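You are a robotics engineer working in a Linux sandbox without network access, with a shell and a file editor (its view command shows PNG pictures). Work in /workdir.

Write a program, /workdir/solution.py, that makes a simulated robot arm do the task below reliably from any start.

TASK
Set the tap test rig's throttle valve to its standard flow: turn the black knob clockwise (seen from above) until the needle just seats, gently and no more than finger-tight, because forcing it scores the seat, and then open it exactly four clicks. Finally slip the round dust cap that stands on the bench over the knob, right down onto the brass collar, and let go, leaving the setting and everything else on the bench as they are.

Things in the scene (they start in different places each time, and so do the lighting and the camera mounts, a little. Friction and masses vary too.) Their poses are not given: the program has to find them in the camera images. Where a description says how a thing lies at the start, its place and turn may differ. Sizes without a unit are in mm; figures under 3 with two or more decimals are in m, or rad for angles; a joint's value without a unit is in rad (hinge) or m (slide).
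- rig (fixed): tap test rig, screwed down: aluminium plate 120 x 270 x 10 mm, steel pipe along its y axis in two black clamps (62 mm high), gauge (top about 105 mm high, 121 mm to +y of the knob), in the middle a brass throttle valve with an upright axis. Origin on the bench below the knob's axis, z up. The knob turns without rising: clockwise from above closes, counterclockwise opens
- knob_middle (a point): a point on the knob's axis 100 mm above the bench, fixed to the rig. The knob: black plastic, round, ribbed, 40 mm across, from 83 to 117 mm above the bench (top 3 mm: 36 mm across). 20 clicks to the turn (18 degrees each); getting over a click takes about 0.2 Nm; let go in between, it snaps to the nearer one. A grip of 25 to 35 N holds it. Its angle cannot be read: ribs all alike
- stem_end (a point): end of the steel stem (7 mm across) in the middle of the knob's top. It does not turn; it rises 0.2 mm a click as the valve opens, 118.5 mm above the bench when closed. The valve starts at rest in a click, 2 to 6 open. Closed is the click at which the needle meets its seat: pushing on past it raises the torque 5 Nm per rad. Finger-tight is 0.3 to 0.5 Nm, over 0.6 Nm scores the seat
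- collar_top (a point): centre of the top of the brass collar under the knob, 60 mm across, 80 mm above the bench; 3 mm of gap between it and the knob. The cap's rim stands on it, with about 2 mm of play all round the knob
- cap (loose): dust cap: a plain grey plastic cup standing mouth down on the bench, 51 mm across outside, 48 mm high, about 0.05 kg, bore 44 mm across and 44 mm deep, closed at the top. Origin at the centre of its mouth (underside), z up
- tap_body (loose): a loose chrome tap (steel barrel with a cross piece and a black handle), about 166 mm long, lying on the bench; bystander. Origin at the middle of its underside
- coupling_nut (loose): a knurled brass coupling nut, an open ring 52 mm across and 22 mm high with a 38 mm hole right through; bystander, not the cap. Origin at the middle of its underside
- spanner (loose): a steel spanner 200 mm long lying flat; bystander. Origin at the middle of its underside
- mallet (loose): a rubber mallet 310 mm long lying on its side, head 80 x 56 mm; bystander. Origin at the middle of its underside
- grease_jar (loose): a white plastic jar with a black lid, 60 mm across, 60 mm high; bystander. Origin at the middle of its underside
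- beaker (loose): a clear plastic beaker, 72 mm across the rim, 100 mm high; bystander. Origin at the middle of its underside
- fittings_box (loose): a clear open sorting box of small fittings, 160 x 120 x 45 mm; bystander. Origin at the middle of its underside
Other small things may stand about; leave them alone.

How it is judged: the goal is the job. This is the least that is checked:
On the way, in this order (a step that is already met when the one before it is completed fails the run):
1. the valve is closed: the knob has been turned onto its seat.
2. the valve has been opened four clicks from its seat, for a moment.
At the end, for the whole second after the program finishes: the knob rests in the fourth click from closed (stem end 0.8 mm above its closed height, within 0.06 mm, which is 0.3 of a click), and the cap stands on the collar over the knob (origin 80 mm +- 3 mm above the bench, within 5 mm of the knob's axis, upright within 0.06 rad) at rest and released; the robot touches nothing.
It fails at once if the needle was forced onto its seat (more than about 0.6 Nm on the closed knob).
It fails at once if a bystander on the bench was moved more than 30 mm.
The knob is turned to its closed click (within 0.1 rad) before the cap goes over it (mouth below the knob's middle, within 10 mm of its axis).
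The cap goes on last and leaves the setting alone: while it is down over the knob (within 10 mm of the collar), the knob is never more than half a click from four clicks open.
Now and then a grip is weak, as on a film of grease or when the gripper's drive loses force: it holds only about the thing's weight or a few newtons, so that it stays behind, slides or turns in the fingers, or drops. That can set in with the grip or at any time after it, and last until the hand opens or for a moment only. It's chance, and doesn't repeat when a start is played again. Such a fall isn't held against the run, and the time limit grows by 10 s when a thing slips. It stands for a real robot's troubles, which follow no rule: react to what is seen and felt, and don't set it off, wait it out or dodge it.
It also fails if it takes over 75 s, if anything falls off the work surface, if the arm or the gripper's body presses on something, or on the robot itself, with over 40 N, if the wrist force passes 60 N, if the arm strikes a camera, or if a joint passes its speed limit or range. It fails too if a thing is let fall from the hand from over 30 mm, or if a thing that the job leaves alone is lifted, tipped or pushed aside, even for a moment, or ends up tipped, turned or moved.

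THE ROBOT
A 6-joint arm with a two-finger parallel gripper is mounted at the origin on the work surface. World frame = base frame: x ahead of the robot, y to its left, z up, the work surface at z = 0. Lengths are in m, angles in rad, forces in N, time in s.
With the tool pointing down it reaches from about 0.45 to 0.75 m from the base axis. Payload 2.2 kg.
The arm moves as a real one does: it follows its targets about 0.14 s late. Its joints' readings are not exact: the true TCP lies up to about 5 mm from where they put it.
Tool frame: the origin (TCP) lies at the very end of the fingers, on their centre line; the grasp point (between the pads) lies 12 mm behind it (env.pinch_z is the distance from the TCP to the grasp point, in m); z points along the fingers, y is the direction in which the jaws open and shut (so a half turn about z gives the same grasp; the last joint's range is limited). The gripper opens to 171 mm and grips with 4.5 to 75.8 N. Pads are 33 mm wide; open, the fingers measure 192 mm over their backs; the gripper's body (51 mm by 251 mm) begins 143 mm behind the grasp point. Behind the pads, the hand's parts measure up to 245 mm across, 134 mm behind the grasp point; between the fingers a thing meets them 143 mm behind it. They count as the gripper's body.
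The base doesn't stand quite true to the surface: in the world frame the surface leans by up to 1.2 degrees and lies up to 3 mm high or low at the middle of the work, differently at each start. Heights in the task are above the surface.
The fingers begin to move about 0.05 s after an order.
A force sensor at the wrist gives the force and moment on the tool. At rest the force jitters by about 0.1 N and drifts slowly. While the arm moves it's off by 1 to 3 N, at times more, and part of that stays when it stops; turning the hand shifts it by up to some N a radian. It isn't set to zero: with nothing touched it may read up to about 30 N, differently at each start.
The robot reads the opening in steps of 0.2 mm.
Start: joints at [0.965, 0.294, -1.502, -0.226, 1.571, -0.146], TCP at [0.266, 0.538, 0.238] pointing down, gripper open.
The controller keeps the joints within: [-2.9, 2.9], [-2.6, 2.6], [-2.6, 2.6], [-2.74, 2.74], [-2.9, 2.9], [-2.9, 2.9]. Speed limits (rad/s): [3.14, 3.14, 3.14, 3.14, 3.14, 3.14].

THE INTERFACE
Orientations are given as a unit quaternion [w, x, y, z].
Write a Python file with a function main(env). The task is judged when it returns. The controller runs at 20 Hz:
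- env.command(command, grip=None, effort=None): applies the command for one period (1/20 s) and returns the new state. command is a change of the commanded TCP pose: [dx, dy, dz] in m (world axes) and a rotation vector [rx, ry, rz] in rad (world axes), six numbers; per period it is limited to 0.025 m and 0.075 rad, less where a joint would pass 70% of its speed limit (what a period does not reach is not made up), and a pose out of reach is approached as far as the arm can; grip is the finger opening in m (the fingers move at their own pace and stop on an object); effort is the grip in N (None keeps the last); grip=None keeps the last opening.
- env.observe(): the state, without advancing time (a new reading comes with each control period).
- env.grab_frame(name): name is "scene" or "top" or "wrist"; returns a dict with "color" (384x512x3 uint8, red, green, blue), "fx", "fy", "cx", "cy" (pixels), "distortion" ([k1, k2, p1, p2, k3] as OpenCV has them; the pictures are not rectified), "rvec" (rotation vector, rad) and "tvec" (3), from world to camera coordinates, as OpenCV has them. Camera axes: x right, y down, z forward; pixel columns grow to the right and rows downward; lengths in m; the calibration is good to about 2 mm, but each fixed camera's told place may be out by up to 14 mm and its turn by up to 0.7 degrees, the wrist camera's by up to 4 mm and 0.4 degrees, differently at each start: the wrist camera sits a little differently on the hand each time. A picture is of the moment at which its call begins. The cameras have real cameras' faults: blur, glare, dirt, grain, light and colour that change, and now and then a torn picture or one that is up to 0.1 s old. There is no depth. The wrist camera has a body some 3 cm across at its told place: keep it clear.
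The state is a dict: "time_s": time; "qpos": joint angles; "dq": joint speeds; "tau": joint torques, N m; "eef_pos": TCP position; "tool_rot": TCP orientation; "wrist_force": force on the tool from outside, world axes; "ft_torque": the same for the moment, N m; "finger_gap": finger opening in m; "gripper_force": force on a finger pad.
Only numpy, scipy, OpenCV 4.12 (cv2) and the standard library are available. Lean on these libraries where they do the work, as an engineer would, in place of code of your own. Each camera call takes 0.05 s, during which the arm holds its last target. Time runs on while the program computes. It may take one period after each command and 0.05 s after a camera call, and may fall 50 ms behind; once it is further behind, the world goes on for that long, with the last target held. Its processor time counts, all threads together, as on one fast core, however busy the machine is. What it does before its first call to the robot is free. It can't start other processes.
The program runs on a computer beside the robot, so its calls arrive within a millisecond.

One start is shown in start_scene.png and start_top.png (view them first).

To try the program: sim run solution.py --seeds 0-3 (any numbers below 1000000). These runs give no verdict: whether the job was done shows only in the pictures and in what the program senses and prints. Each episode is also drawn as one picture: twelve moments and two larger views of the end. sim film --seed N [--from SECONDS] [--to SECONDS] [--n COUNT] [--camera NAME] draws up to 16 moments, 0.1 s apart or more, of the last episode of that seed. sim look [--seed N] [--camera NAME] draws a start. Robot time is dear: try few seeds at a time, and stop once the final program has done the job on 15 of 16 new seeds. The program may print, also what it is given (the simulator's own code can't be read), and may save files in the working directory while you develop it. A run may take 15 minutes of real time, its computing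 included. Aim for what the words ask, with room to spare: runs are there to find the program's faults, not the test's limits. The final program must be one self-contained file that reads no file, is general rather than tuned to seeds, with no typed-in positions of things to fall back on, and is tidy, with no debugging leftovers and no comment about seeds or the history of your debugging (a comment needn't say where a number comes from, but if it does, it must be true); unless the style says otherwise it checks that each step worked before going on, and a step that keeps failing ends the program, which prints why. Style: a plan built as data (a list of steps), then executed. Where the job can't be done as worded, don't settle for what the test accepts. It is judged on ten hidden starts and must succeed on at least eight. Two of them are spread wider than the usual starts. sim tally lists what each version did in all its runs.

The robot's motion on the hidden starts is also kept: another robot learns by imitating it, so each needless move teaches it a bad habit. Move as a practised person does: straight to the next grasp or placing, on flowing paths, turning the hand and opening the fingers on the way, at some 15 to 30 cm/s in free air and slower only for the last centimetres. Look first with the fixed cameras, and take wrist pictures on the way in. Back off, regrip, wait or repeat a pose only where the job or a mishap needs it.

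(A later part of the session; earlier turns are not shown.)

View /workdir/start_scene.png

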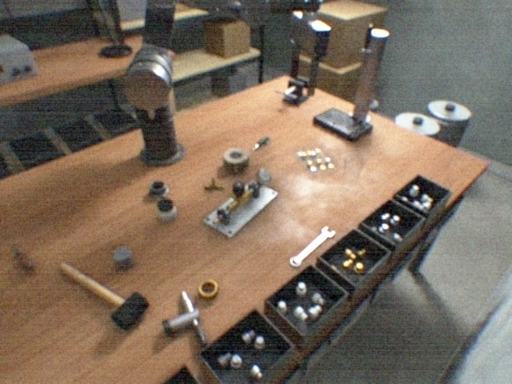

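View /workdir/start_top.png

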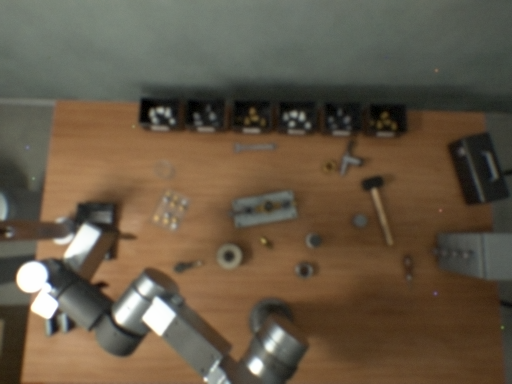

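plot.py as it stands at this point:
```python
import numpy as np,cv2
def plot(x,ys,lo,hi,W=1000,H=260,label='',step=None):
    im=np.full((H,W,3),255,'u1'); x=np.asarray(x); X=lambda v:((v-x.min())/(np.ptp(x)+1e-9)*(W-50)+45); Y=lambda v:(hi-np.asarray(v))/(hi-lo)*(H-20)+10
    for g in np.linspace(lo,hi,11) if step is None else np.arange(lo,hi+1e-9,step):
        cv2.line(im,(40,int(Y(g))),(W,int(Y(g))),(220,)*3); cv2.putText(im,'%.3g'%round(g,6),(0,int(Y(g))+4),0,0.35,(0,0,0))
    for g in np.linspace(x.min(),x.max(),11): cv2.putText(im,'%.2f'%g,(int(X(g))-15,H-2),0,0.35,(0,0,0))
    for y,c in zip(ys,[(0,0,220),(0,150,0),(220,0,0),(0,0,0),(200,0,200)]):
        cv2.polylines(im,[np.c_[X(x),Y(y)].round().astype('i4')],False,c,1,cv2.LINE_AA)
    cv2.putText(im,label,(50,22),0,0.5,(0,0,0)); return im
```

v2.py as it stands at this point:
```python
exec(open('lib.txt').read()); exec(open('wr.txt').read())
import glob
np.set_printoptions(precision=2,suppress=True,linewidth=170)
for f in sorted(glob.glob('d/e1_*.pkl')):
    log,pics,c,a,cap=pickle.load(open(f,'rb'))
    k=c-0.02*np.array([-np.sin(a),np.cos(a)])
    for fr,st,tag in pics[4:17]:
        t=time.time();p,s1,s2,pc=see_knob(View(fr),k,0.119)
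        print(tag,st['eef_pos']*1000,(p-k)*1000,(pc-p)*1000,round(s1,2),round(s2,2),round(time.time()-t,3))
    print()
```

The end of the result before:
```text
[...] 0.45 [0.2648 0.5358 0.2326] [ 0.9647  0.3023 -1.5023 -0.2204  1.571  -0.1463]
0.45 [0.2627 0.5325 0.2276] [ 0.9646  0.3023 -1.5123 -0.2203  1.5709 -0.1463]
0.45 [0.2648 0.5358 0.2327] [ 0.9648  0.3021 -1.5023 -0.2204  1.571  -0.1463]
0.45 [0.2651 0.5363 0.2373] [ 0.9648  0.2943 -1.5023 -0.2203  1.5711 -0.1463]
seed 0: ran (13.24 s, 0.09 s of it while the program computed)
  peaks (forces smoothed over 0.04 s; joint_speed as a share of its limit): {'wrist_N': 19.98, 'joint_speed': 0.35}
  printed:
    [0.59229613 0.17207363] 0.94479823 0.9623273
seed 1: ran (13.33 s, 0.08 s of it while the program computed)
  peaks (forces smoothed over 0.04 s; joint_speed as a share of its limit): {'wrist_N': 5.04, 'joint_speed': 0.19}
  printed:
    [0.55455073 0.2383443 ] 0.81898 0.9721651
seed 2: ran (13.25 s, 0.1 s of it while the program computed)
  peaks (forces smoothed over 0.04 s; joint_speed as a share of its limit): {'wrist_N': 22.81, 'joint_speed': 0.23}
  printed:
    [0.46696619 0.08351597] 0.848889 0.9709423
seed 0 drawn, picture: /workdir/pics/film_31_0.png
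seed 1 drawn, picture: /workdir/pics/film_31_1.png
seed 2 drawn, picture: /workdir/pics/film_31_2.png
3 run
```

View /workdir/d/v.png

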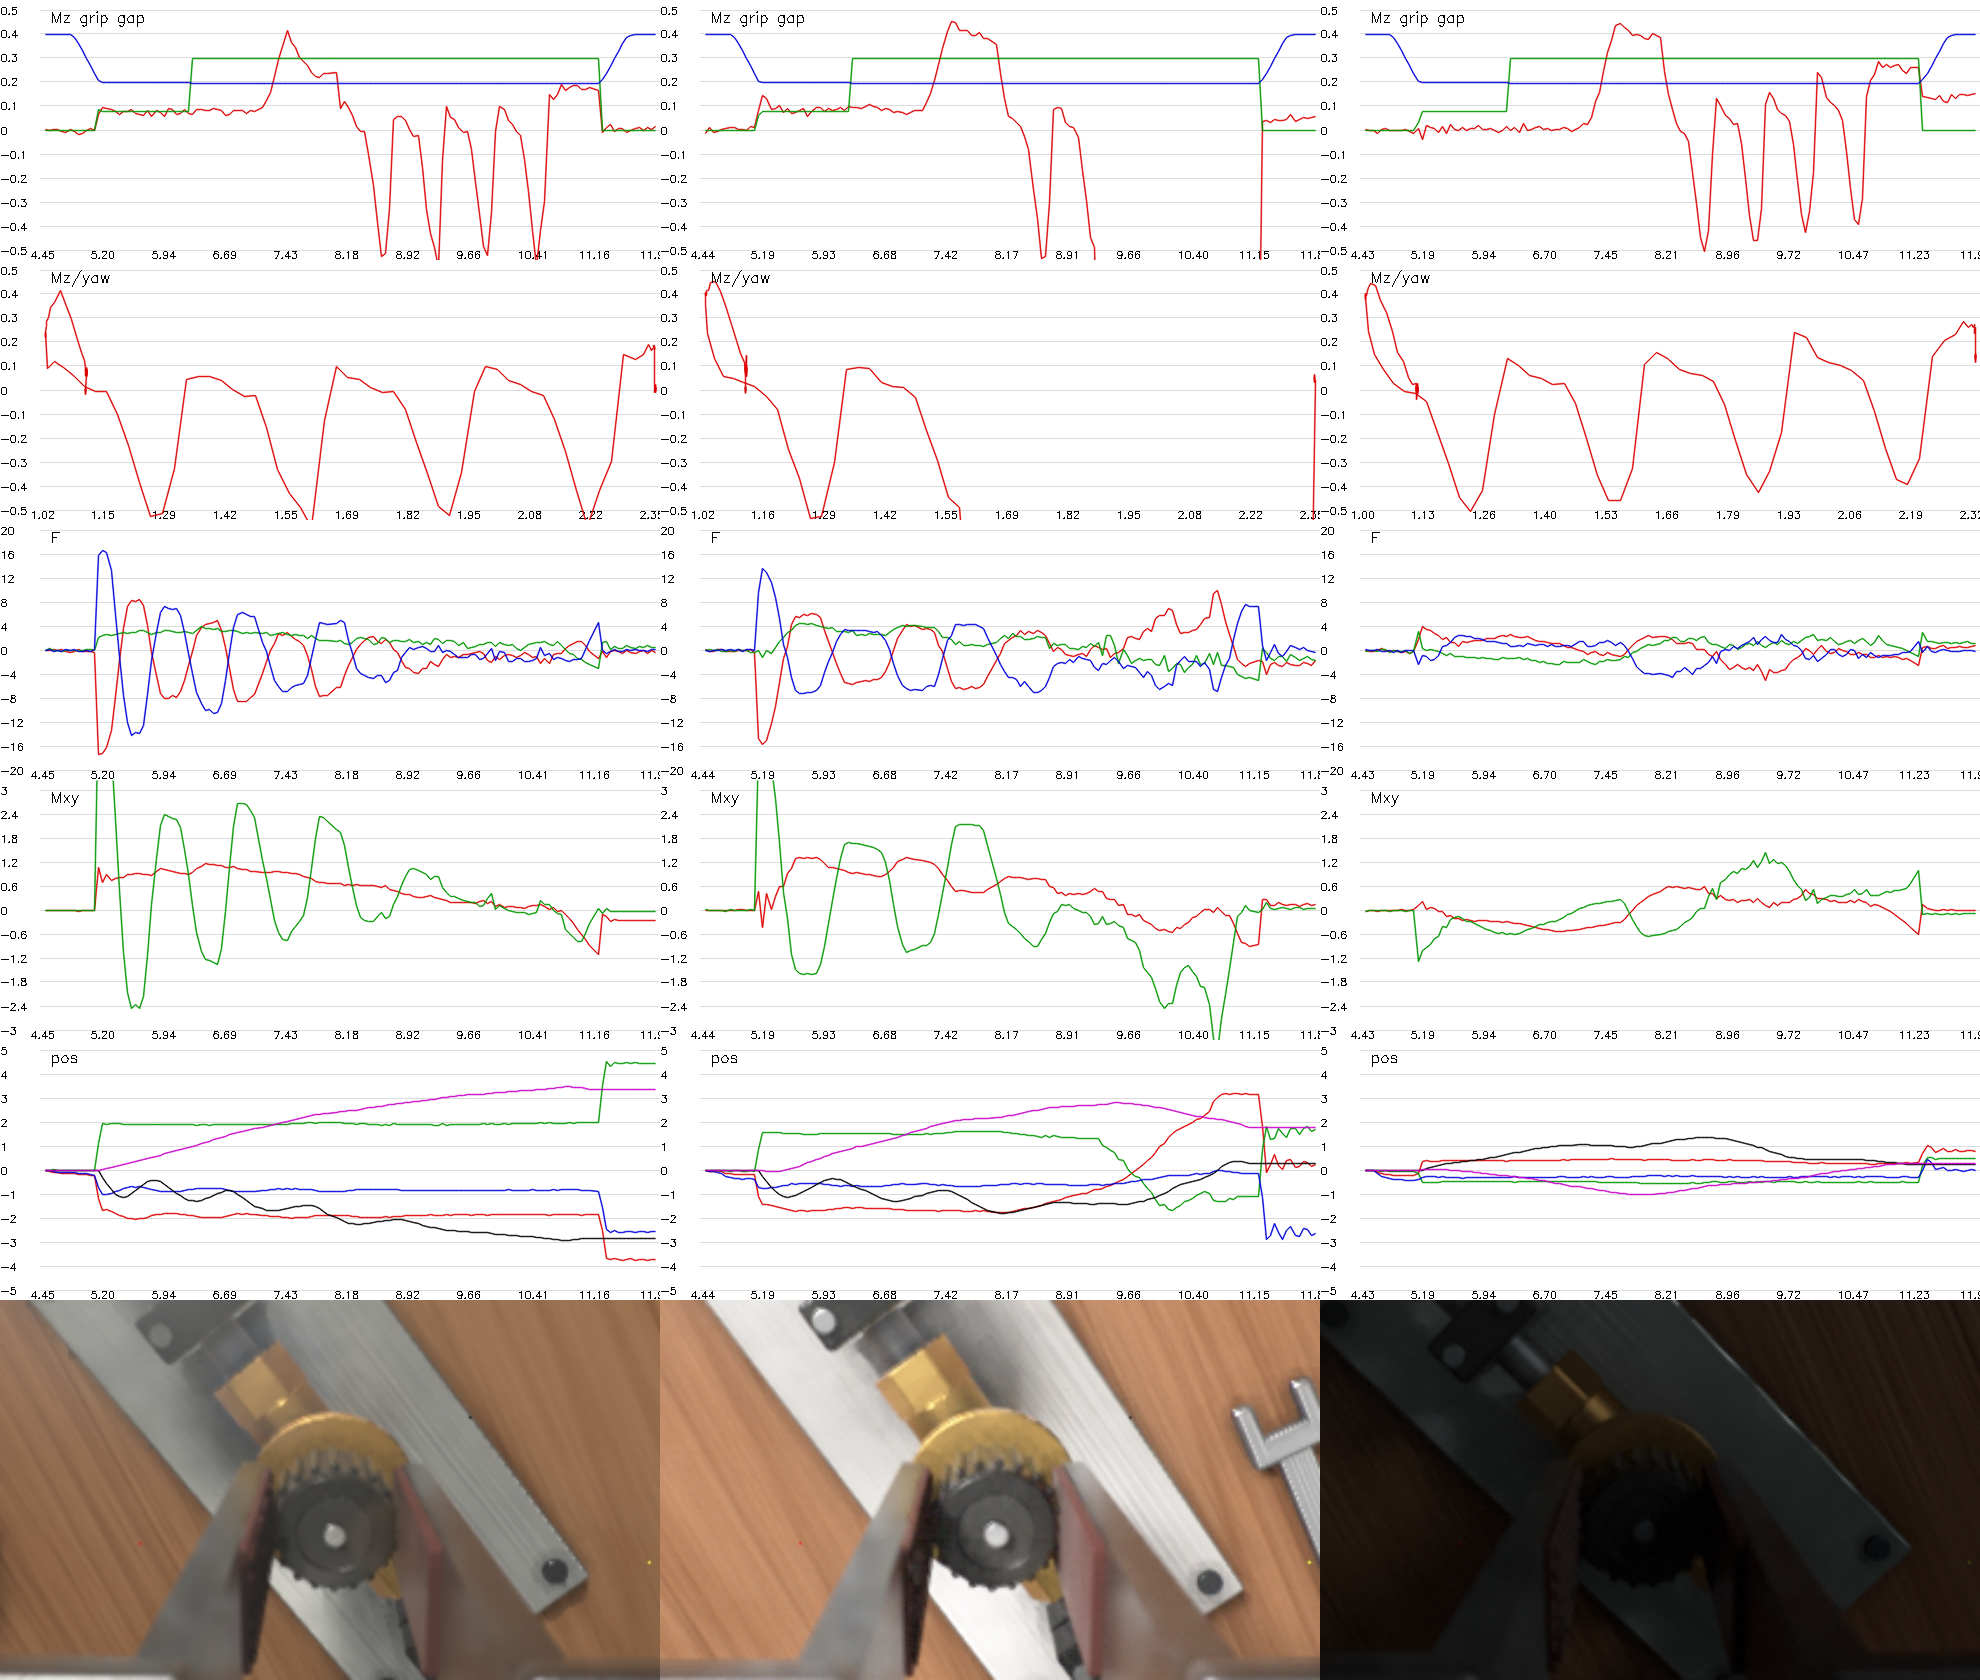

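```bash
cd /workdir; cat > v5.py <<'E'
import glob,pickle,numpy as np,cv2
from plot import plot
from scipy.spatial.transform import Rotation as Rot
np.set_printoptions(precision=3,suppress=True,linewidth=170)
cols=[]
for f in sorted(glob.glob('d/e2_*.pkl'))[-3:]:
    log,pics,F0,M0=pickle.load(open(f,'rb')); log=[l for l in log if l['tag']!='go']
    g=lambda k:np.array([l[k] for l in log]); t=g('time_s'); R=Rot.from_quat(g('tool_rot'),scalar_first=True); yaw=np.arctan2(*R.apply([1,0,0]).T[1::-1])
    cy=np.arctan2(*Rot.from_quat(g('cq')).apply([1,0,0]).T[1::-1])
    M=g('ft_torque')-M0;F=g('wrist_force')-F0; W=1500
    cols.append(plot(t,[M[:,2],g('tau')[:,5],(cy-yaw)*5,g('dq')[:,5]],-1.5,1,W,450,label='Mz tau6 lag dq'))
    print(F0,M0,g('finger_gap')[[30,50,80,100]])
for i in range(48,100): print(log[i]['tag'],round(t[i],2),round(cy[i],3),round(yaw[i],3),M[i],F[i].round(1),g('tau')[i,5].round(3))
cv2.imwrite('d/v.png',np.vstack(cols))
E
python3 v5.py
```

View /workdir/d/v.png

```text
[ -0.25   -3.558 -13.44 ] [ 0.123  0.192 -0.045] [0.04 0.04 0.04 0.04]
[  4.9     9.666 -15.878] [ 0.188 -0.263 -0.107] [0.04 0.04 0.04 0.04]
[ 1.628 -8.755 -4.093] [-0.123  0.048 -0.117] [0.04 0.04 0.04 0.04]
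firm 6.83 1.11 1.11 [-0.524 -0.223  0.006] [ 1.1 -2.3  0.7] -0.205
firm 6.88 1.11 1.11 [-0.516 -0.168  0.011] [ 0.9 -1.9  0.8] -0.093
firm 6.93 1.11 1.11 [-0.503 -0.11   0.01 ] [ 0.5 -1.9  0.8] -0.143
firm 6.98 1.11 1.11 [-0.504 -0.065 -0.005] [ 0.4 -2.1  0.7] -0.064
cw 7.08 1.098 1.11 [-0.485  0.051  0.011] [ 0.1 -2.   1.5] 0.128
cw 7.13 1.085 1.108 [-0.446  0.08   0.029] [-0.2 -1.5  1.5] 0.372
cw 7.18 1.073 1.1 [-0.43   0.134  0.026] [-0.7 -1.8  0.7] 0.267
cw 7.23 1.06 1.09 [-0.414  0.154  0.056] [-0.3 -2.2  0.7] 0.293
cw 7.28 1.048 1.079 [-0.404  0.17   0.122] [-0.1 -2.3  0.9] 0.297
cw 7.33 1.035 1.068 [-0.386  0.182  0.157] [-0.7 -1.8  1.3] 0.413
cw 7.38 1.023 1.056 [-0.374  0.196  0.244] [-0.8 -1.8  1.4] 0.326
cw 7.43 1.01 1.044 [-0.35   0.225  0.326] [-0.3 -1.5  1.6] 0.388
cw 7.48 0.998 1.031 [-0.322  0.227  0.374] [-0.6 -1.6  1.4] 0.644
hold 7.53 0.998 1.019 [-0.312  0.246  0.439] [-0.9 -1.7  0.9] 0.447
hold 7.58 0.998 1.01 [-0.302  0.277  0.445] [-1.1 -1.6  1.4] 0.452
hold 7.63 0.998 1.004 [-0.228  0.179  0.43 ] [-0.7 -1.   0.8] 0.63
hold 7.68 0.998 1.001 [-0.105 -0.014  0.417] [ 0.2 -1.2 -0.2] 0.614
hold 7.73 0.998 1.0 [ 0.005 -0.234  0.396] [ 0.9 -0.3 -1.3] 0.654
hold 7.78 0.998 0.999 [ 0.125 -0.408  0.399] [ 1.4 -0.2 -2.6] 0.553
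hold 7.83 0.998 0.998 [ 0.191 -0.548  0.395] [ 1.9  0.3 -3.3] 0.519
hold 7.88 0.998 0.998 [ 0.279 -0.626  0.384] [ 2.2  0.6 -3.8] 0.525
hold 7.93 0.998 0.998 [ 0.34  -0.641  0.38 ] [ 2.5  1.  -3.9] 0.603
hold 7.98 0.998 0.998 [ 0.395 -0.627  0.403] [ 2.2  0.8 -4. ] 0.55
ccw 8.08 1.023 0.998 [ 0.477 -0.607  0.386] [ 2.3  1.2 -3.9] 0.064
ccw 8.13 1.048 1.003 [ 0.54  -0.578  0.244] [ 2.3  1.7 -4.1] -0.245
ccw 8.18 1.073 1.018 [ 0.589 -0.534  0.152] [ 2.2  1.7 -4.2] -0.139
ccw 8.23 1.098 1.037 [ 0.583 -0.503  0.087] [ 1.8  2.2 -4.4] -0.175
ccw 8.28 1.123 1.058 [ 0.596 -0.467  0.027] [ 1.2  2.2 -3.6] -0.238
ccw 8.33 1.148 1.082 [ 0.571 -0.388 -0.005] [ 1.2  1.5 -3.6] -0.275
ccw 8.38 1.173 1.106 [ 0.551 -0.308 -0.011] [ 1.1  1.5 -2.8] -0.286
ccw 8.43 1.198 1.13 [ 0.576 -0.251 -0.046] [ 1.3  2.  -3.4] -0.188
ccw 8.48 1.223 1.154 [ 0.558 -0.18  -0.174] [ 1.2  2.  -3.9] -0.245
ccw 8.53 1.248 1.178 [ 0.516 -0.032 -0.303] [ 0.1  1.6 -2.9] -0.394
ccw 8.58 1.273 1.202 [ 0.517  0.058 -0.445] [ 0.2  2.1 -3. ] -0.664
ccw 8.63 1.298 1.227 [ 0.599  0.062 -0.506] [ 0.1  2.3 -2.5] -0.727
ccw 8.68 1.323 1.252 [ 0.435  0.359 -0.417] [-0.7  1.3 -2. ] -0.659
ccw 8.73 1.348 1.279 [ 0.437  0.557 -0.102] [-1.   1.  -1.1] -0.382
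ccw 8.78 1.373 1.305 [0.288 0.276 0.134] [-0.2  1.  -2.1] -0.071
ccw 8.83 1.398 1.33 [0.368 0.694 0.106] [-1.5  0.7 -0.1] -0.096
ccw 8.88 1.423 1.355 [0.267 0.776 0.063] [-2.3  0.4  0.1] -0.129
ccw 8.93 1.448 1.38 [0.249 0.909 0.051] [-3.1  1.  -0. ] -0.188
ccw 8.98 1.473 1.405 [0.265 0.968 0.023] [-2.8  0.8  0.7] -0.214
ccw 9.03 1.498 1.43 [0.199 0.933 0.029] [-2.4  0.2  0.3] -0.202
ccw 9.08 1.523 1.454 [ 0.255  1.048 -0.053] [-2.8  0.6  0.8] -0.257
ccw 9.13 1.548 1.478 [ 0.242  1.021 -0.202] [-3.2  1.1  1.1] -0.481
ccw 9.18 1.573 1.502 [ 0.271  1.104 -0.354] [-2.8  1.1  1.4] -0.54
ccw 9.23 1.598 1.526 [ 0.191  1.258 -0.458] [-3.4  0.9  2.2] -0.623
ccw 9.28 1.623 1.551 [ 0.302  1.078 -0.456] [-2.4  1.6  1.1] -0.639
ccw 9.33 1.648 1.577 [ 0.2    1.235 -0.327] [-3.5  0.8  1.9] -0.642
ccw 9.38 1.673 1.605 [0.131 1.457 0.109] [-5.   0.5  2.3] -0.164
ccw 9.43 1.698 1.63 [0.072 1.177 0.158] [-3.2  1.   1.7] -0.034
ccw 9.48 1.723 1.655 [0.209 1.281 0.133] [-3.6  1.4  1.4] -0.157
```

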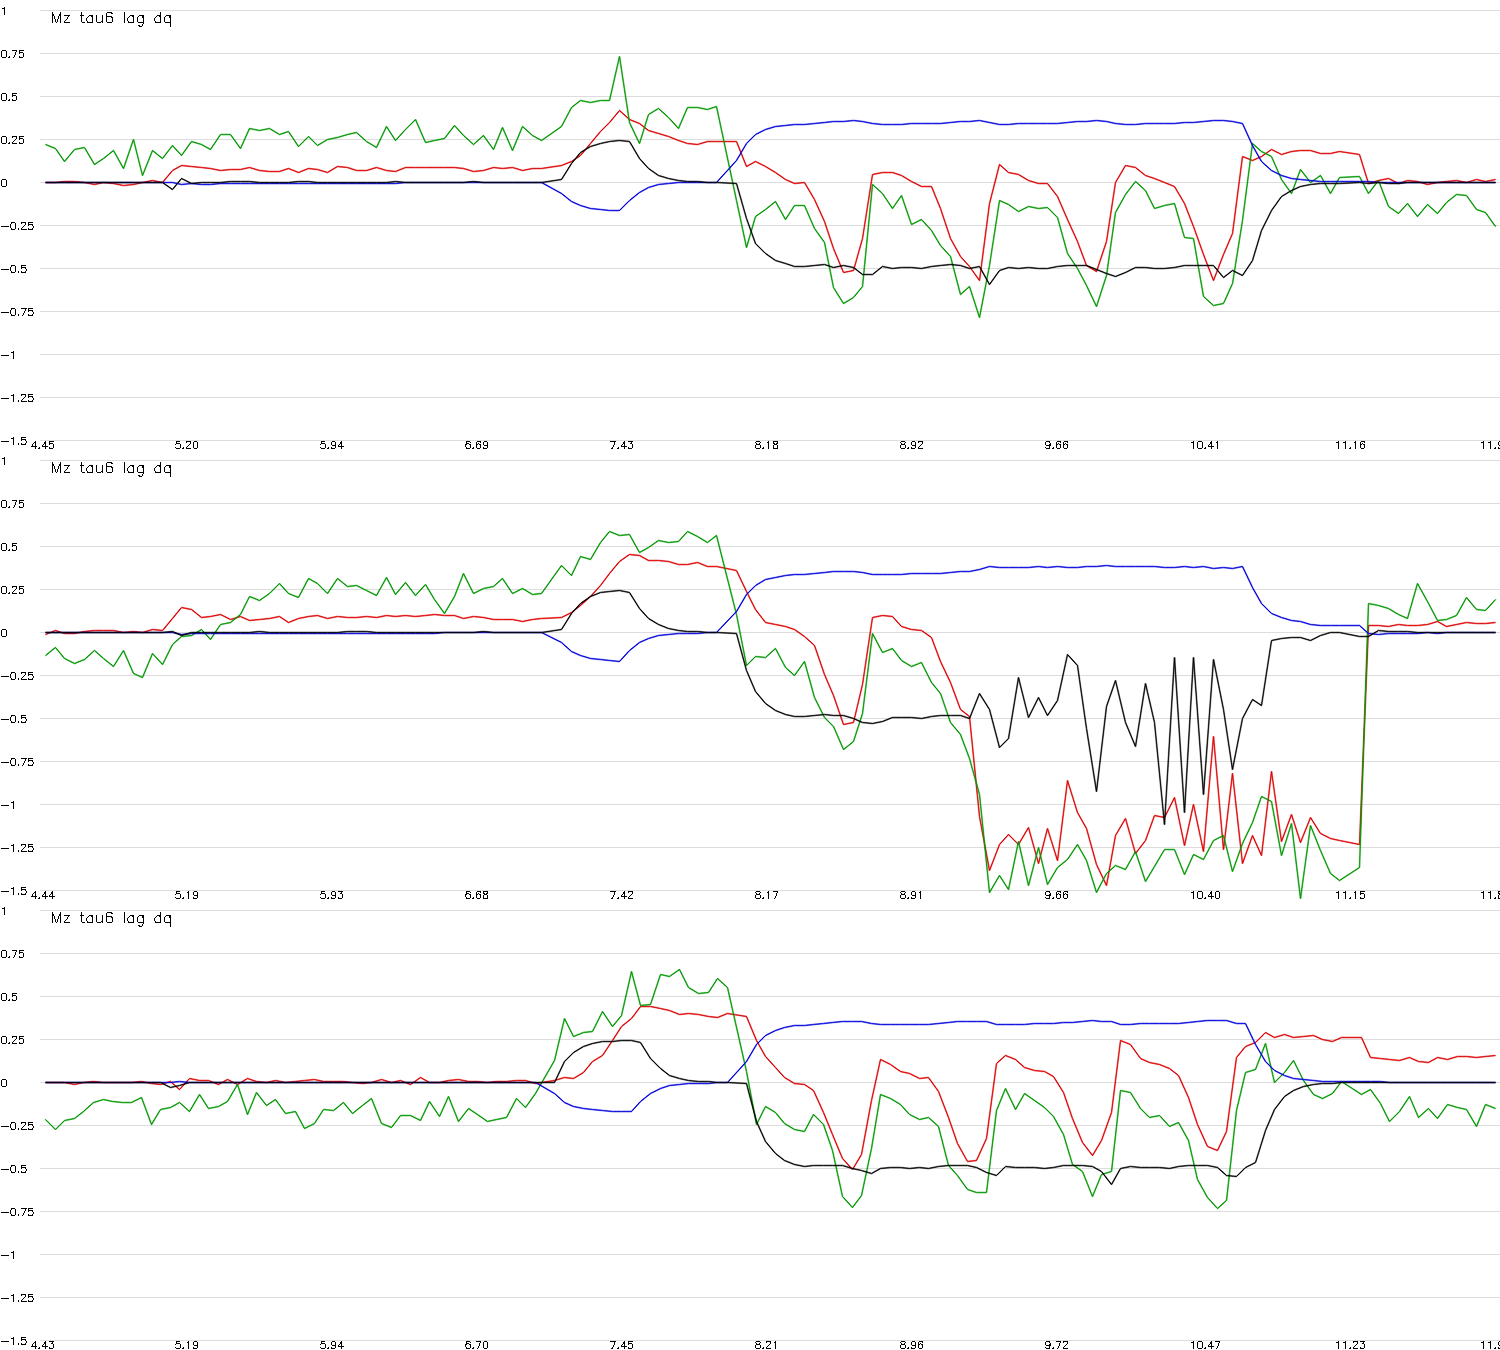

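```bash
cd /workdir; cat lib.txt wr.txt > e3.py; cat >> e3.py <<'E'
def main(env):
    c,a,cap=look(env); k=c-0.022*np.array([-np.sin(a),np.cos(a)])
    A=Arm(env); A.tag='go'; A.p=np.array([0.266,0.538,0.238]); A.R=down(1.111)
    A.move(np.r_[k,0.17],down(1.11),2.2,0.08); A.wait(6)
    k,s1,s2,_=see_knob(View(A.pic()),k,0.119); k=k+Rot.from_euler('z',1.11).apply([.0022,.0019,0])[:2]
    A.move(np.r_[k,0.094],down(1.11),1.0); A.wait(8);A.pic()
    A.tag='zero';A.wait(6); F0=np.mean([l['wrist_force'] for l in A.log[-6:]],0); M0=np.mean([l['ft_torque'] for l in A.log[-6:]],0)
    def adm(dyaw,grip=None,effort=None):
        F=A.s['wrist_force']-F0
        A.step(A.p+np.clip(F*np.array([.12,.4,.08])*0.001*0.05,-0.0005,0.0005),Rot.from_euler('z',dyaw)*A.R,grip,effort)
        return A.s['ft_torque'][2]-M0[2]
    try:
        A.tag='close'
        for i in range(25): adm(0,0.0,30)
        A.pic()
        for n,eff in ((50,30),(25,30),(12,30),(25,16),(25,60)):
            A.tag='cw%d_%d'%(n,eff)
            for i in range(n): adm(-np.pi/10/n,0,eff)
        A.tag='last'
        for i in range(100):
            m=adm(-0.006,0,30)
            if m>0.75: break
        for i in range(10): adm(0)
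        A.tag='ccw'
        for i in range(80): adm(0.006)
        A.tag='open';A.wait(15,0.08);A.pic()
    finally:
        pickle.dump((A.log,A.pics,F0,M0),open('d/e3_%d.pkl'%time.time_ns(),'wb'))
E
sim run e3.py --seeds 0
cat > v5.py <<'E'
import glob,pickle,numpy as np,cv2
from plot import plot
from scipy.spatial.transform import Rotation as Rot
f=sorted(glob.glob('d/e3_*.pkl'))[-1]
log,pics,F0,M0=pickle.load(open(f,'rb')); log=[l for l in log if l['tag']!='go']
g=lambda k:np.array([l[k] for l in log]); t=g('time_s'); R=Rot.from_quat(g('tool_rot'),scalar_first=True); yaw=np.arctan2(*R.apply([1,0,0]).T[1::-1])
M=g('ft_torque')-M0;F=g('wrist_force')-F0; W=1800
cv2.imwrite('d/v.png',np.vstack([plot(t,[M[:,2],g('gripper_force')/100],-1,1,W,400),plot((1.11-yaw)/(np.pi/10),[M[:,2]],-1,1,W,600),plot(t,F.T,-20,20,W),plot(t,((g('eef_pos')-g('eef_pos')[0])*1000).T,-5,5,W)]))
E
python3 v5.py
```

View /workdir/d/v.png

```text
seed 0: ran (22.86 s, 0.11 s of it while the program computed)
  peaks (forces smoothed over 0.04 s; joint_speed as a share of its limit): {'wrist_N': 11.52, 'joint_speed': 0.2}
seed 0 drawn, picture: /workdir/pics/film_32_0.png
1 run
```

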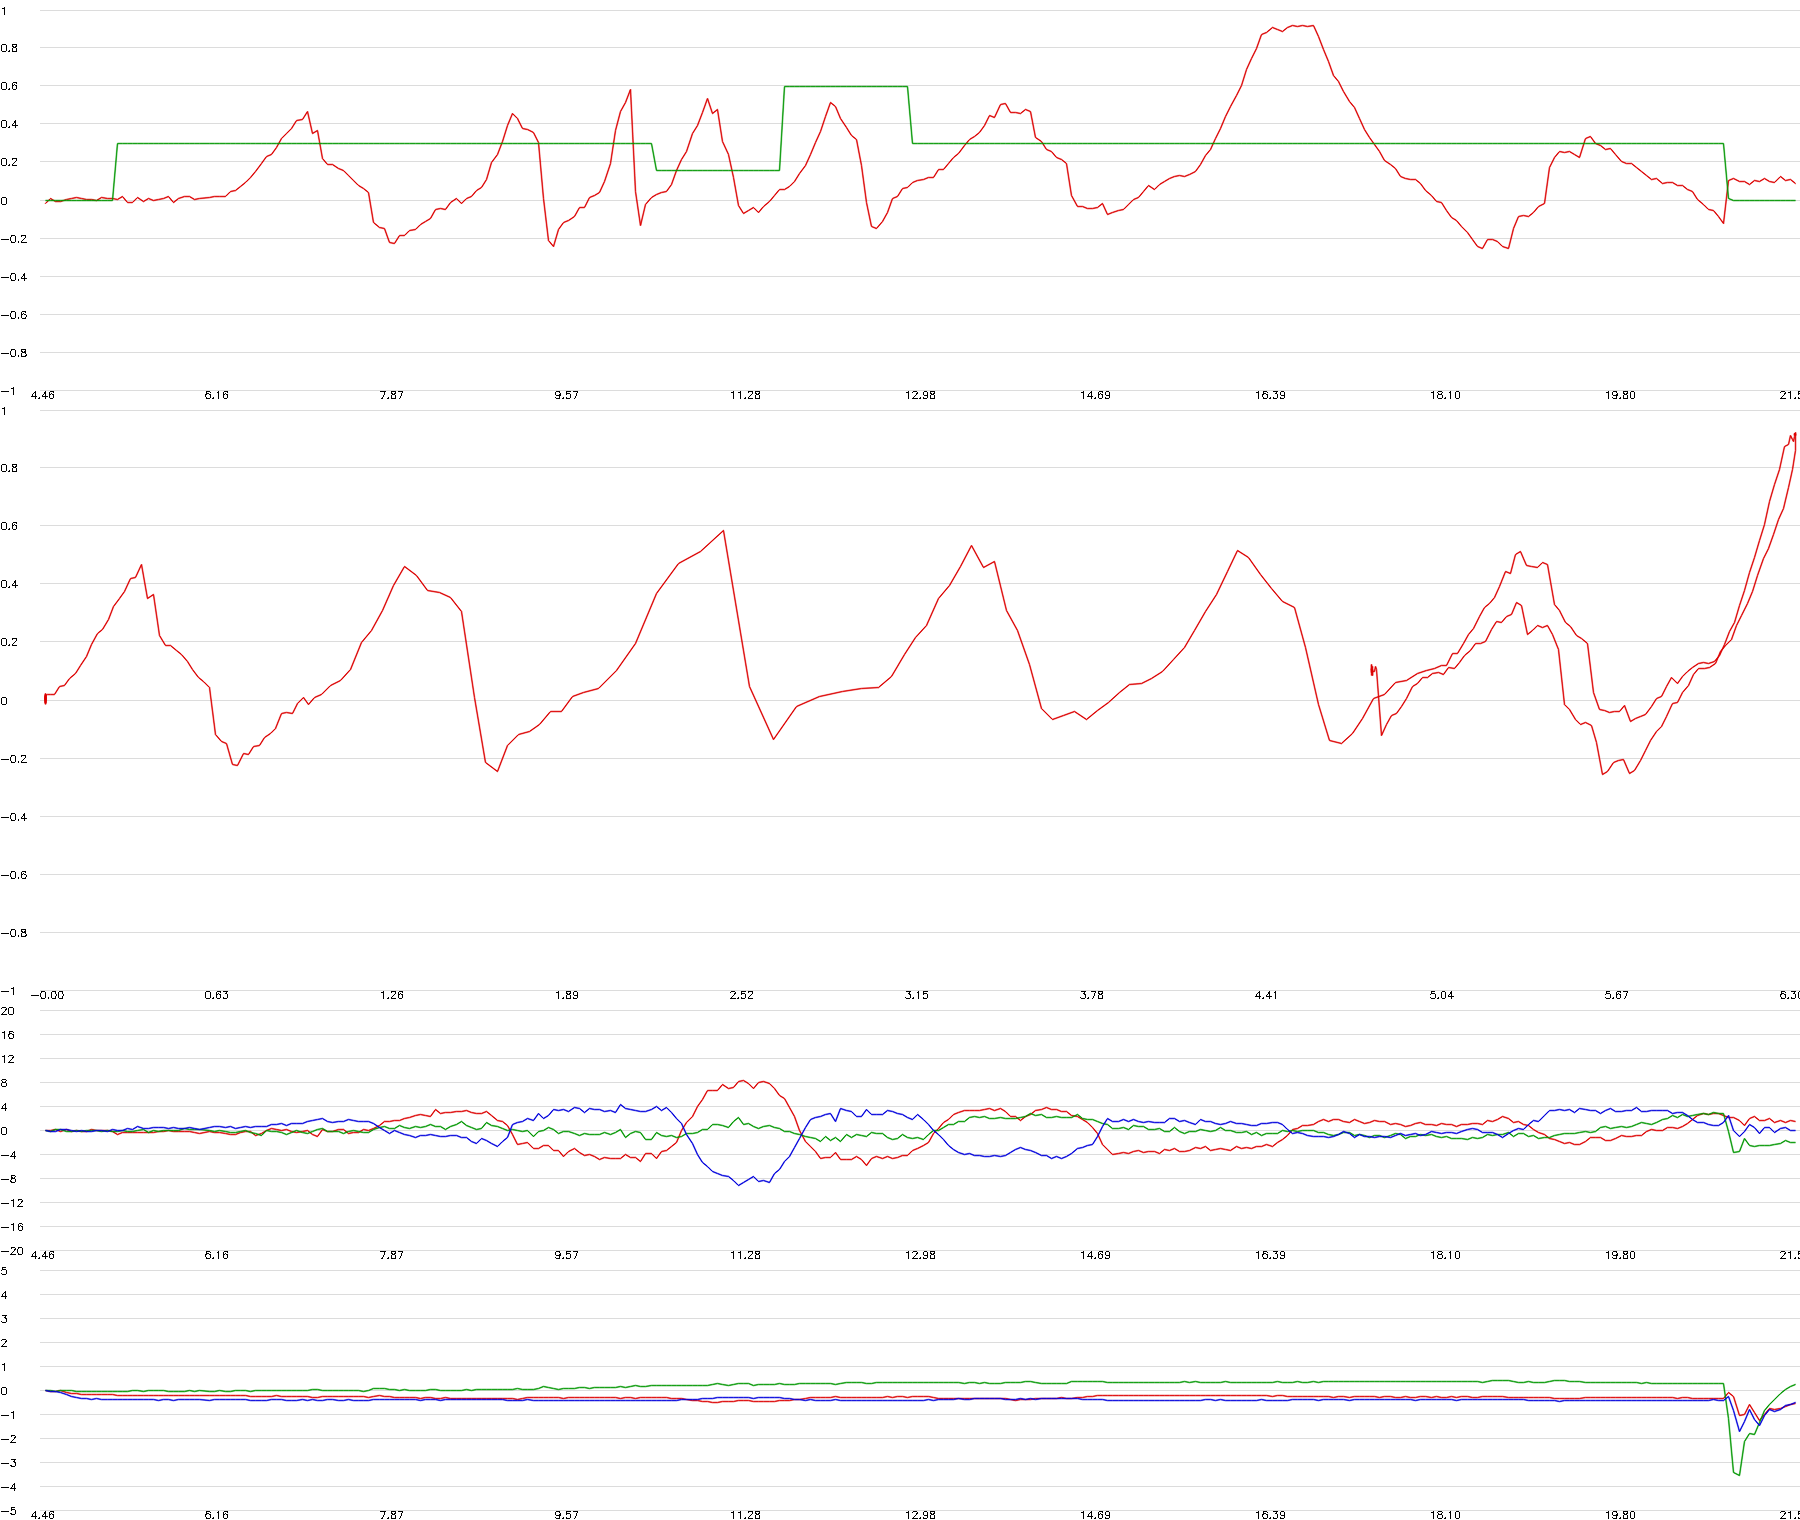

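```bash
cd /workdir; cat > cf.txt <<'E'
from scipy.optimize import least_squares
def fit_rim(v,centre,radius,mix,band=0.003):
    """returns 3d centre"""
    res=0.0005; c=np.array(centre[:2],float); z=centre[2]; r=radius
    n=int((radius+0.012)/res); corner=c-n*res
    im=cv2.GaussianBlur(v.plan(corner,(2*n+1,)*2,res,z,v.color.astype('f4')),(0,0),1.0)@np.float32(mix).T
    ang=np.linspace(0,2*np.pi,96,endpoint=False); U=np.c_[np.cos(ang),np.sin(ang)]
    for b in (band,0.0015):
        rs=r+np.arange(-b,b+1e-9,0.00025)
        P=((c+U[:,None]*rs[:,None]-corner)/res).astype('f4')
        prof=cv2.remap(im,P[...,1],P[...,0],cv2.INTER_LINEAR).reshape(96,len(rs),-1)
        prof=ndimage.gaussian_filter1d(prof,0.7,axis=0,mode='wrap')
        g=np.gradient(prof,axis=1)
        g=-g[...,0] if g.shape[2]==1 else np.linalg.norm(g,axis=2)
        j=g[:,1:-1].argmax(1)+1; k=np.arange(96); a,m,d=g[k,j-1],g[k,j],g[k,j+1]
        ok=(m>a)&(m>d)&(m>0.3*np.percentile(m,80))
        pts=(c+U*(rs[j]+0.000125*(a-d)/np.minimum(a-2*m+d,-1e-6))[:,None])[ok]
        f=lambda x:(np.linalg.norm(pts*1000-x[:2],axis=1)-x[2])
        s=least_squares(f,np.r_[c,r]*1000,loss='cauchy',f_scale=0.3,max_nfev=15); c,r=s.x[:2]/1000,s.x[2]/1000
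    return v.C+(np.r_[c,z]-v.C)*radius/r,(abs(s.fun)<0.5).sum()/96
def see_cap(v,guess,reach=0.035):
    res=0.0015; n=int((reach+0.036)/res); corner=guess[:2]-n*res
    L=np.log(cv2.GaussianBlur(v.plan(corner,(2*n+1,)*2,res,guess[2]).astype('f4'),(0,0),0.7)+4)
    X,Y=wgrid(0.036,res); h=X.shape[0]//2
    S=cv2.matchTemplate(L[...,2]-L[...,0],soft(np.hypot(X,Y)-0.0255,0.003).astype('f4'),cv2.TM_CCOEFF_NORMED)
    o,s=peak(S); c=np.r_[corner+(o+h)*res,guess[2]]
    return fit_rim(v,c,0.0255,[[1,0,-1],[.2,.3,.2]])+(s,)
E
cat > v2.py <<'E'
exec(open('lib.txt').read()); exec(open('wr.txt').read()); exec(open('cf.txt').read())
import glob
np.set_printoptions(precision=2,suppress=True,linewidth=170)
for f in sorted(glob.glob('d/e1_*.pkl')):
    log,pics,c,a,cap=pickle.load(open(f,'rb'))
    k=c-0.02*np.array([-np.sin(a),np.cos(a)])
    for fr,st,tag in pics[6:17:1]:
        t=time.time();v=View(fr);p,s1,s2,pc=see_knob(v,k,0.119)
        q,sup=fit_rim(v,np.r_[p,0.08],0.03,[[.6,.4,-1]])
        z=q[2]+.039; p2=v.C+(np.r_[p,.119]-v.C)*(v.C[2]-z)/(v.C[2]-.119)
        print(tag,round(st['eef_pos'][2],3),(p-k)*1000,(p2[:2]-k)*1000,(q-np.r_[k,0.08])*1000,round(sup,2),round(time.time()-t,3))
    for fr,st,tag in pics[-8:]:
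        t=time.time();q,sup,s=see_cap(View(fr),np.r_[cap,.048])
        print(tag,round(st['eef_pos'][2],3),(q-np.r_[cap,0.048])*1000,round(sup,2),round(s,2),round(time.time()-t,3))
    print()
E
python3 v2.py
```

```text
knob 0.231 [-2.36 -3.78] [-2.22 -3.21] [-1.98 -2.15  2.52] 0.67 0.015
knob 0.231 [-2.5 -3.7] [-2.21 -3.04] [-1.99 -2.07  3.42] 0.64 0.009
knob 0.229 [-2.5  -3.58] [-2.25 -3.02] [-2.1  -2.17  2.94] 0.62 0.009
knob 0.208 [-2.39 -3.84] [-2.09 -3.18] [-1.89 -2.1   3.27] 0.68 0.009
knob 0.181 [-2.37 -4.02] [-1.96 -3.11] [-1.68 -2.07  4.07] 0.68 0.009
knob 0.161 [-2.29 -4.25] [-1.83 -3.22] [-1.5  -2.09  4.29] 0.65 0.01
knob 0.156 [-2.21 -4.31] [-1.74 -3.27] [-1.52 -2.12  4.29] 0.6 0.01
turn 0.155 [-2.68 -4.35] [-2.12 -3.48] [-1.78 -2.2   3.88] 0.59 0.01
turn 0.155 [-4.07 -4.26] [-2.87 -3.54] [-2.43 -2.31  5.21] 0.56 0.011
turn 0.156 [-5.38 -3.42] [-3.7  -3.09] [-2.87 -2.22  6.47] 0.59 0.011
turn 0.156 [-5.14 -3.37] [-3.69 -3.11] [-3.2  -2.19  5.62] 0.6 0.011
cap 0.178 [36.7  20.02 69.47] 0.25 0.7 0.008
cap 0.181 [11.81 -7.57 -4.65] 0.82 0.95 0.006
cap 0.181 [12.12 -7.04 -3.67] 0.9 0.98 0.005
cap 0.178 [12.1  -7.03 -3.61] 0.93 0.98 0.005
cap 0.153 [12.12 -7.3  -3.85] 0.93 0.98 0.005
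cap 0.12 [12.19 -7.46 -3.28] 0.91 0.97 0.005
cap 0.095 [12.3  -7.55 -2.81] 0.92 0.97 0.005
cap 0.091 [12.26 -7.64 -3.19] 0.93 0.97 0.005

knob 0.226 [ 7.91 -2.62] [ 7.98 -2.14] [ 7.35 -2.34  2.22] 0.71 0.012
knob 0.226 [ 8.06 -2.58] [ 8.16 -2.25] [ 7.28 -2.49  1.78] 0.76 0.01
knob 0.224 [ 7.97 -2.74] [ 8.09 -2.35] [ 7.35 -2.49  2.09] 0.77 0.01
knob 0.203 [ 8.   -2.68] [ 8.13 -2.24] [ 7.36 -2.45  2.2 ] 0.76 0.01
knob 0.176 [ 8.1  -2.75] [ 8.32 -2.03] [ 7.52 -2.36  3.31] 0.69 0.01
knob 0.155 [ 8.17 -2.78] [ 8.41 -1.96] [ 7.63 -2.37  3.51] 0.62 0.01
knob 0.151 [ 8.2  -2.85] [ 8.4  -2.14] [ 7.52 -2.4   2.99] 0.67 0.01
turn 0.151 [ 8.31 -2.48] [ 8.64 -1.82] [ 7.81 -2.22  3.06] 0.61 0.01
turn 0.151 [ 8.92 -2.01] [ 9.36 -1.71] [ 8.41 -1.86  2.35] 0.71 0.01
turn 0.151 [ 9.45 -1.81] [ 9.82 -1.75] [ 8.99 -1.89  1.74] 0.74 0.011
turn 0.151 [ 9.59 -1.83] [ 9.95 -1.78] [ 9.01 -1.93  1.69] 0.75 0.01
cap 0.172 [10.13  9.95 24.49] 0.19 0.74 0.006
cap 0.176 [ 2.71 -3.41 -1.61] 0.83 0.95 0.006
cap 0.176 [ 2.71 -3.4  -1.95] 0.79 0.97 0.005
cap 0.173 [ 2.62 -3.43 -1.94] 0.83 0.97 0.005
cap 0.148 [ 2.71 -3.53 -1.59] 0.81 0.97 0.008
cap 0.115 [ 2.83 -3.53 -0.69] 0.83 0.96 0.009
cap 0.09 [ 2.79 -3.64 -1.03] 0.86 0.96 0.007
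cap 0.086 [ 2.87 -3.54 -0.58] 0.88 0.96 0.005

knob 0.227 [-9.62 -0.72] [-9.75 -1.07] [-9.05 -0.53 -1.54] 0.73 0.011
knob 0.226 [-9.5  -0.91] [-9.69 -1.23] [-9.02 -0.39 -1.72] 0.73 0.011
knob 0.224 [-9.52 -1.  ] [-9.69 -1.28] [-9.01 -0.37 -1.5 ] 0.73 0.01
knob 0.203 [-9.59 -0.97] [-9.75 -1.24] [-9.05 -0.41 -1.35] 0.72 0.011
knob 0.176 [-9.65 -1.14] [-9.73 -1.28] [-9.03 -0.37 -0.62] 0.72 0.011
knob 0.156 [-9.68 -1.05] [-9.8  -1.24] [-9.07 -0.34 -0.8 ] 0.71 0.011
knob 0.152 [-9.68 -1.06] [-9.84 -1.34] [-9.12 -0.33 -1.17] 0.7 0.011
turn 0.151 [-9.99 -1.28] [-10.23  -1.58] [-9.49 -0.61 -1.37] 0.67 0.011
turn 0.151 [-10.8  -1.8] [-10.8   -1.79] [-10.4   -0.84   0.03] 0.66 0.01
turn 0.151 [-11.97  -1.54] [-11.61  -1.49] [-11.11  -0.79   1.24] 0.71 0.012
turn 0.151 [-11.99  -1.55] [-11.65  -1.51] [-11.15  -0.78   1.16] 0.71 0.013
cap 0.17 [ 1.1  -7.24 -6.44] 0.67 0.92 0.007
cap 0.174 [ 1.21 -7.31 -7.83] 0.82 0.96 0.006
cap 0.176 [ 1.29 -7.16 -7.88] 0.93 0.97 0.006
cap 0.174 [ 1.33 -7.06 -7.82] 0.95 0.97 0.007
cap 0.149 [ 1.17 -7.15 -7.68] 0.94 0.97 0.006
cap 0.116 [ 1.15 -7.06 -7.04] 0.92 0.97 0.006
cap 0.091 [ 1.08 -7.09 -6.84] 0.92 0.96 0.007
cap 0.087 [ 1.18 -6.96 -6.56] 0.83 0.96 0.007

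knob 0.223 [-1.48 16.33] [-1.81 15.33] [-0.74 15.68 -5.57] 0.76 0.015
knob 0.221 [-1.43 16.3 ] [-1.76 15.76] [-0.74 16.15 -3.92] 0.81 0.012
knob 0.219 [-1.42 16.21] [-1.74 15.69] [-0.71 16.26 -3.76] 0.83 0.012
knob 0.198 [-1.3  16.42] [-1.63 15.88] [-0.64 16.13 -3.67] 0.83 0.012
knob 0.171 [-1.27 16.13] [-1.62 15.57] [-0.51 16.17 -3.49] 0.79 0.012
knob 0.151 [-1.24 16.18] [-1.58 15.62] [-0.45 16.15 -3.24] 0.77 0.012
knob 0.147 [-1.18 16.34] [-1.5  15.81] [-0.37 16.14 -3.  ] 0.77 0.012
turn 0.146 [-0.93 16.  ] [-1.47 15.43] [-0.33 15.93 -3.71] 0.72 0.012
turn 0.146 [-0.51 14.85] [-1.04 14.7 ] [-0.12 15.16 -2.35] 0.72 0.012
turn 0.146 [-0.73 14.48] [-0.98 14.51] [-0.14 14.56 -0.96] 0.73 0.012
turn 0.146 [-0.9  14.17] [-1.24 14.22] [-0.25 14.52 -1.33] 0.73 0.012
cap 0.163 [ 7.92  5.6  -6.78] 0.14 0.79 0.008
cap 0.166 [ 4.77  5.31 -2.8 ] 0.75 0.96 0.007
cap 0.17 [ 4.23  5.3  -4.91] 0.86 0.98 0.006
cap 0.17 [ 4.2   5.21 -5.13] 0.86 0.98 0.006
cap 0.144 [ 4.23  5.15 -4.66] 0.85 0.97 0.006
cap 0.112 [ 4.27  5.09 -4.32] 0.86 0.97 0.007
cap 0.087 [ 4.36  5.02 -3.88] 0.86 0.97 0.006
cap 0.082 [ 4.4   5.   -3.79] 0.86 0.97 0.006
```

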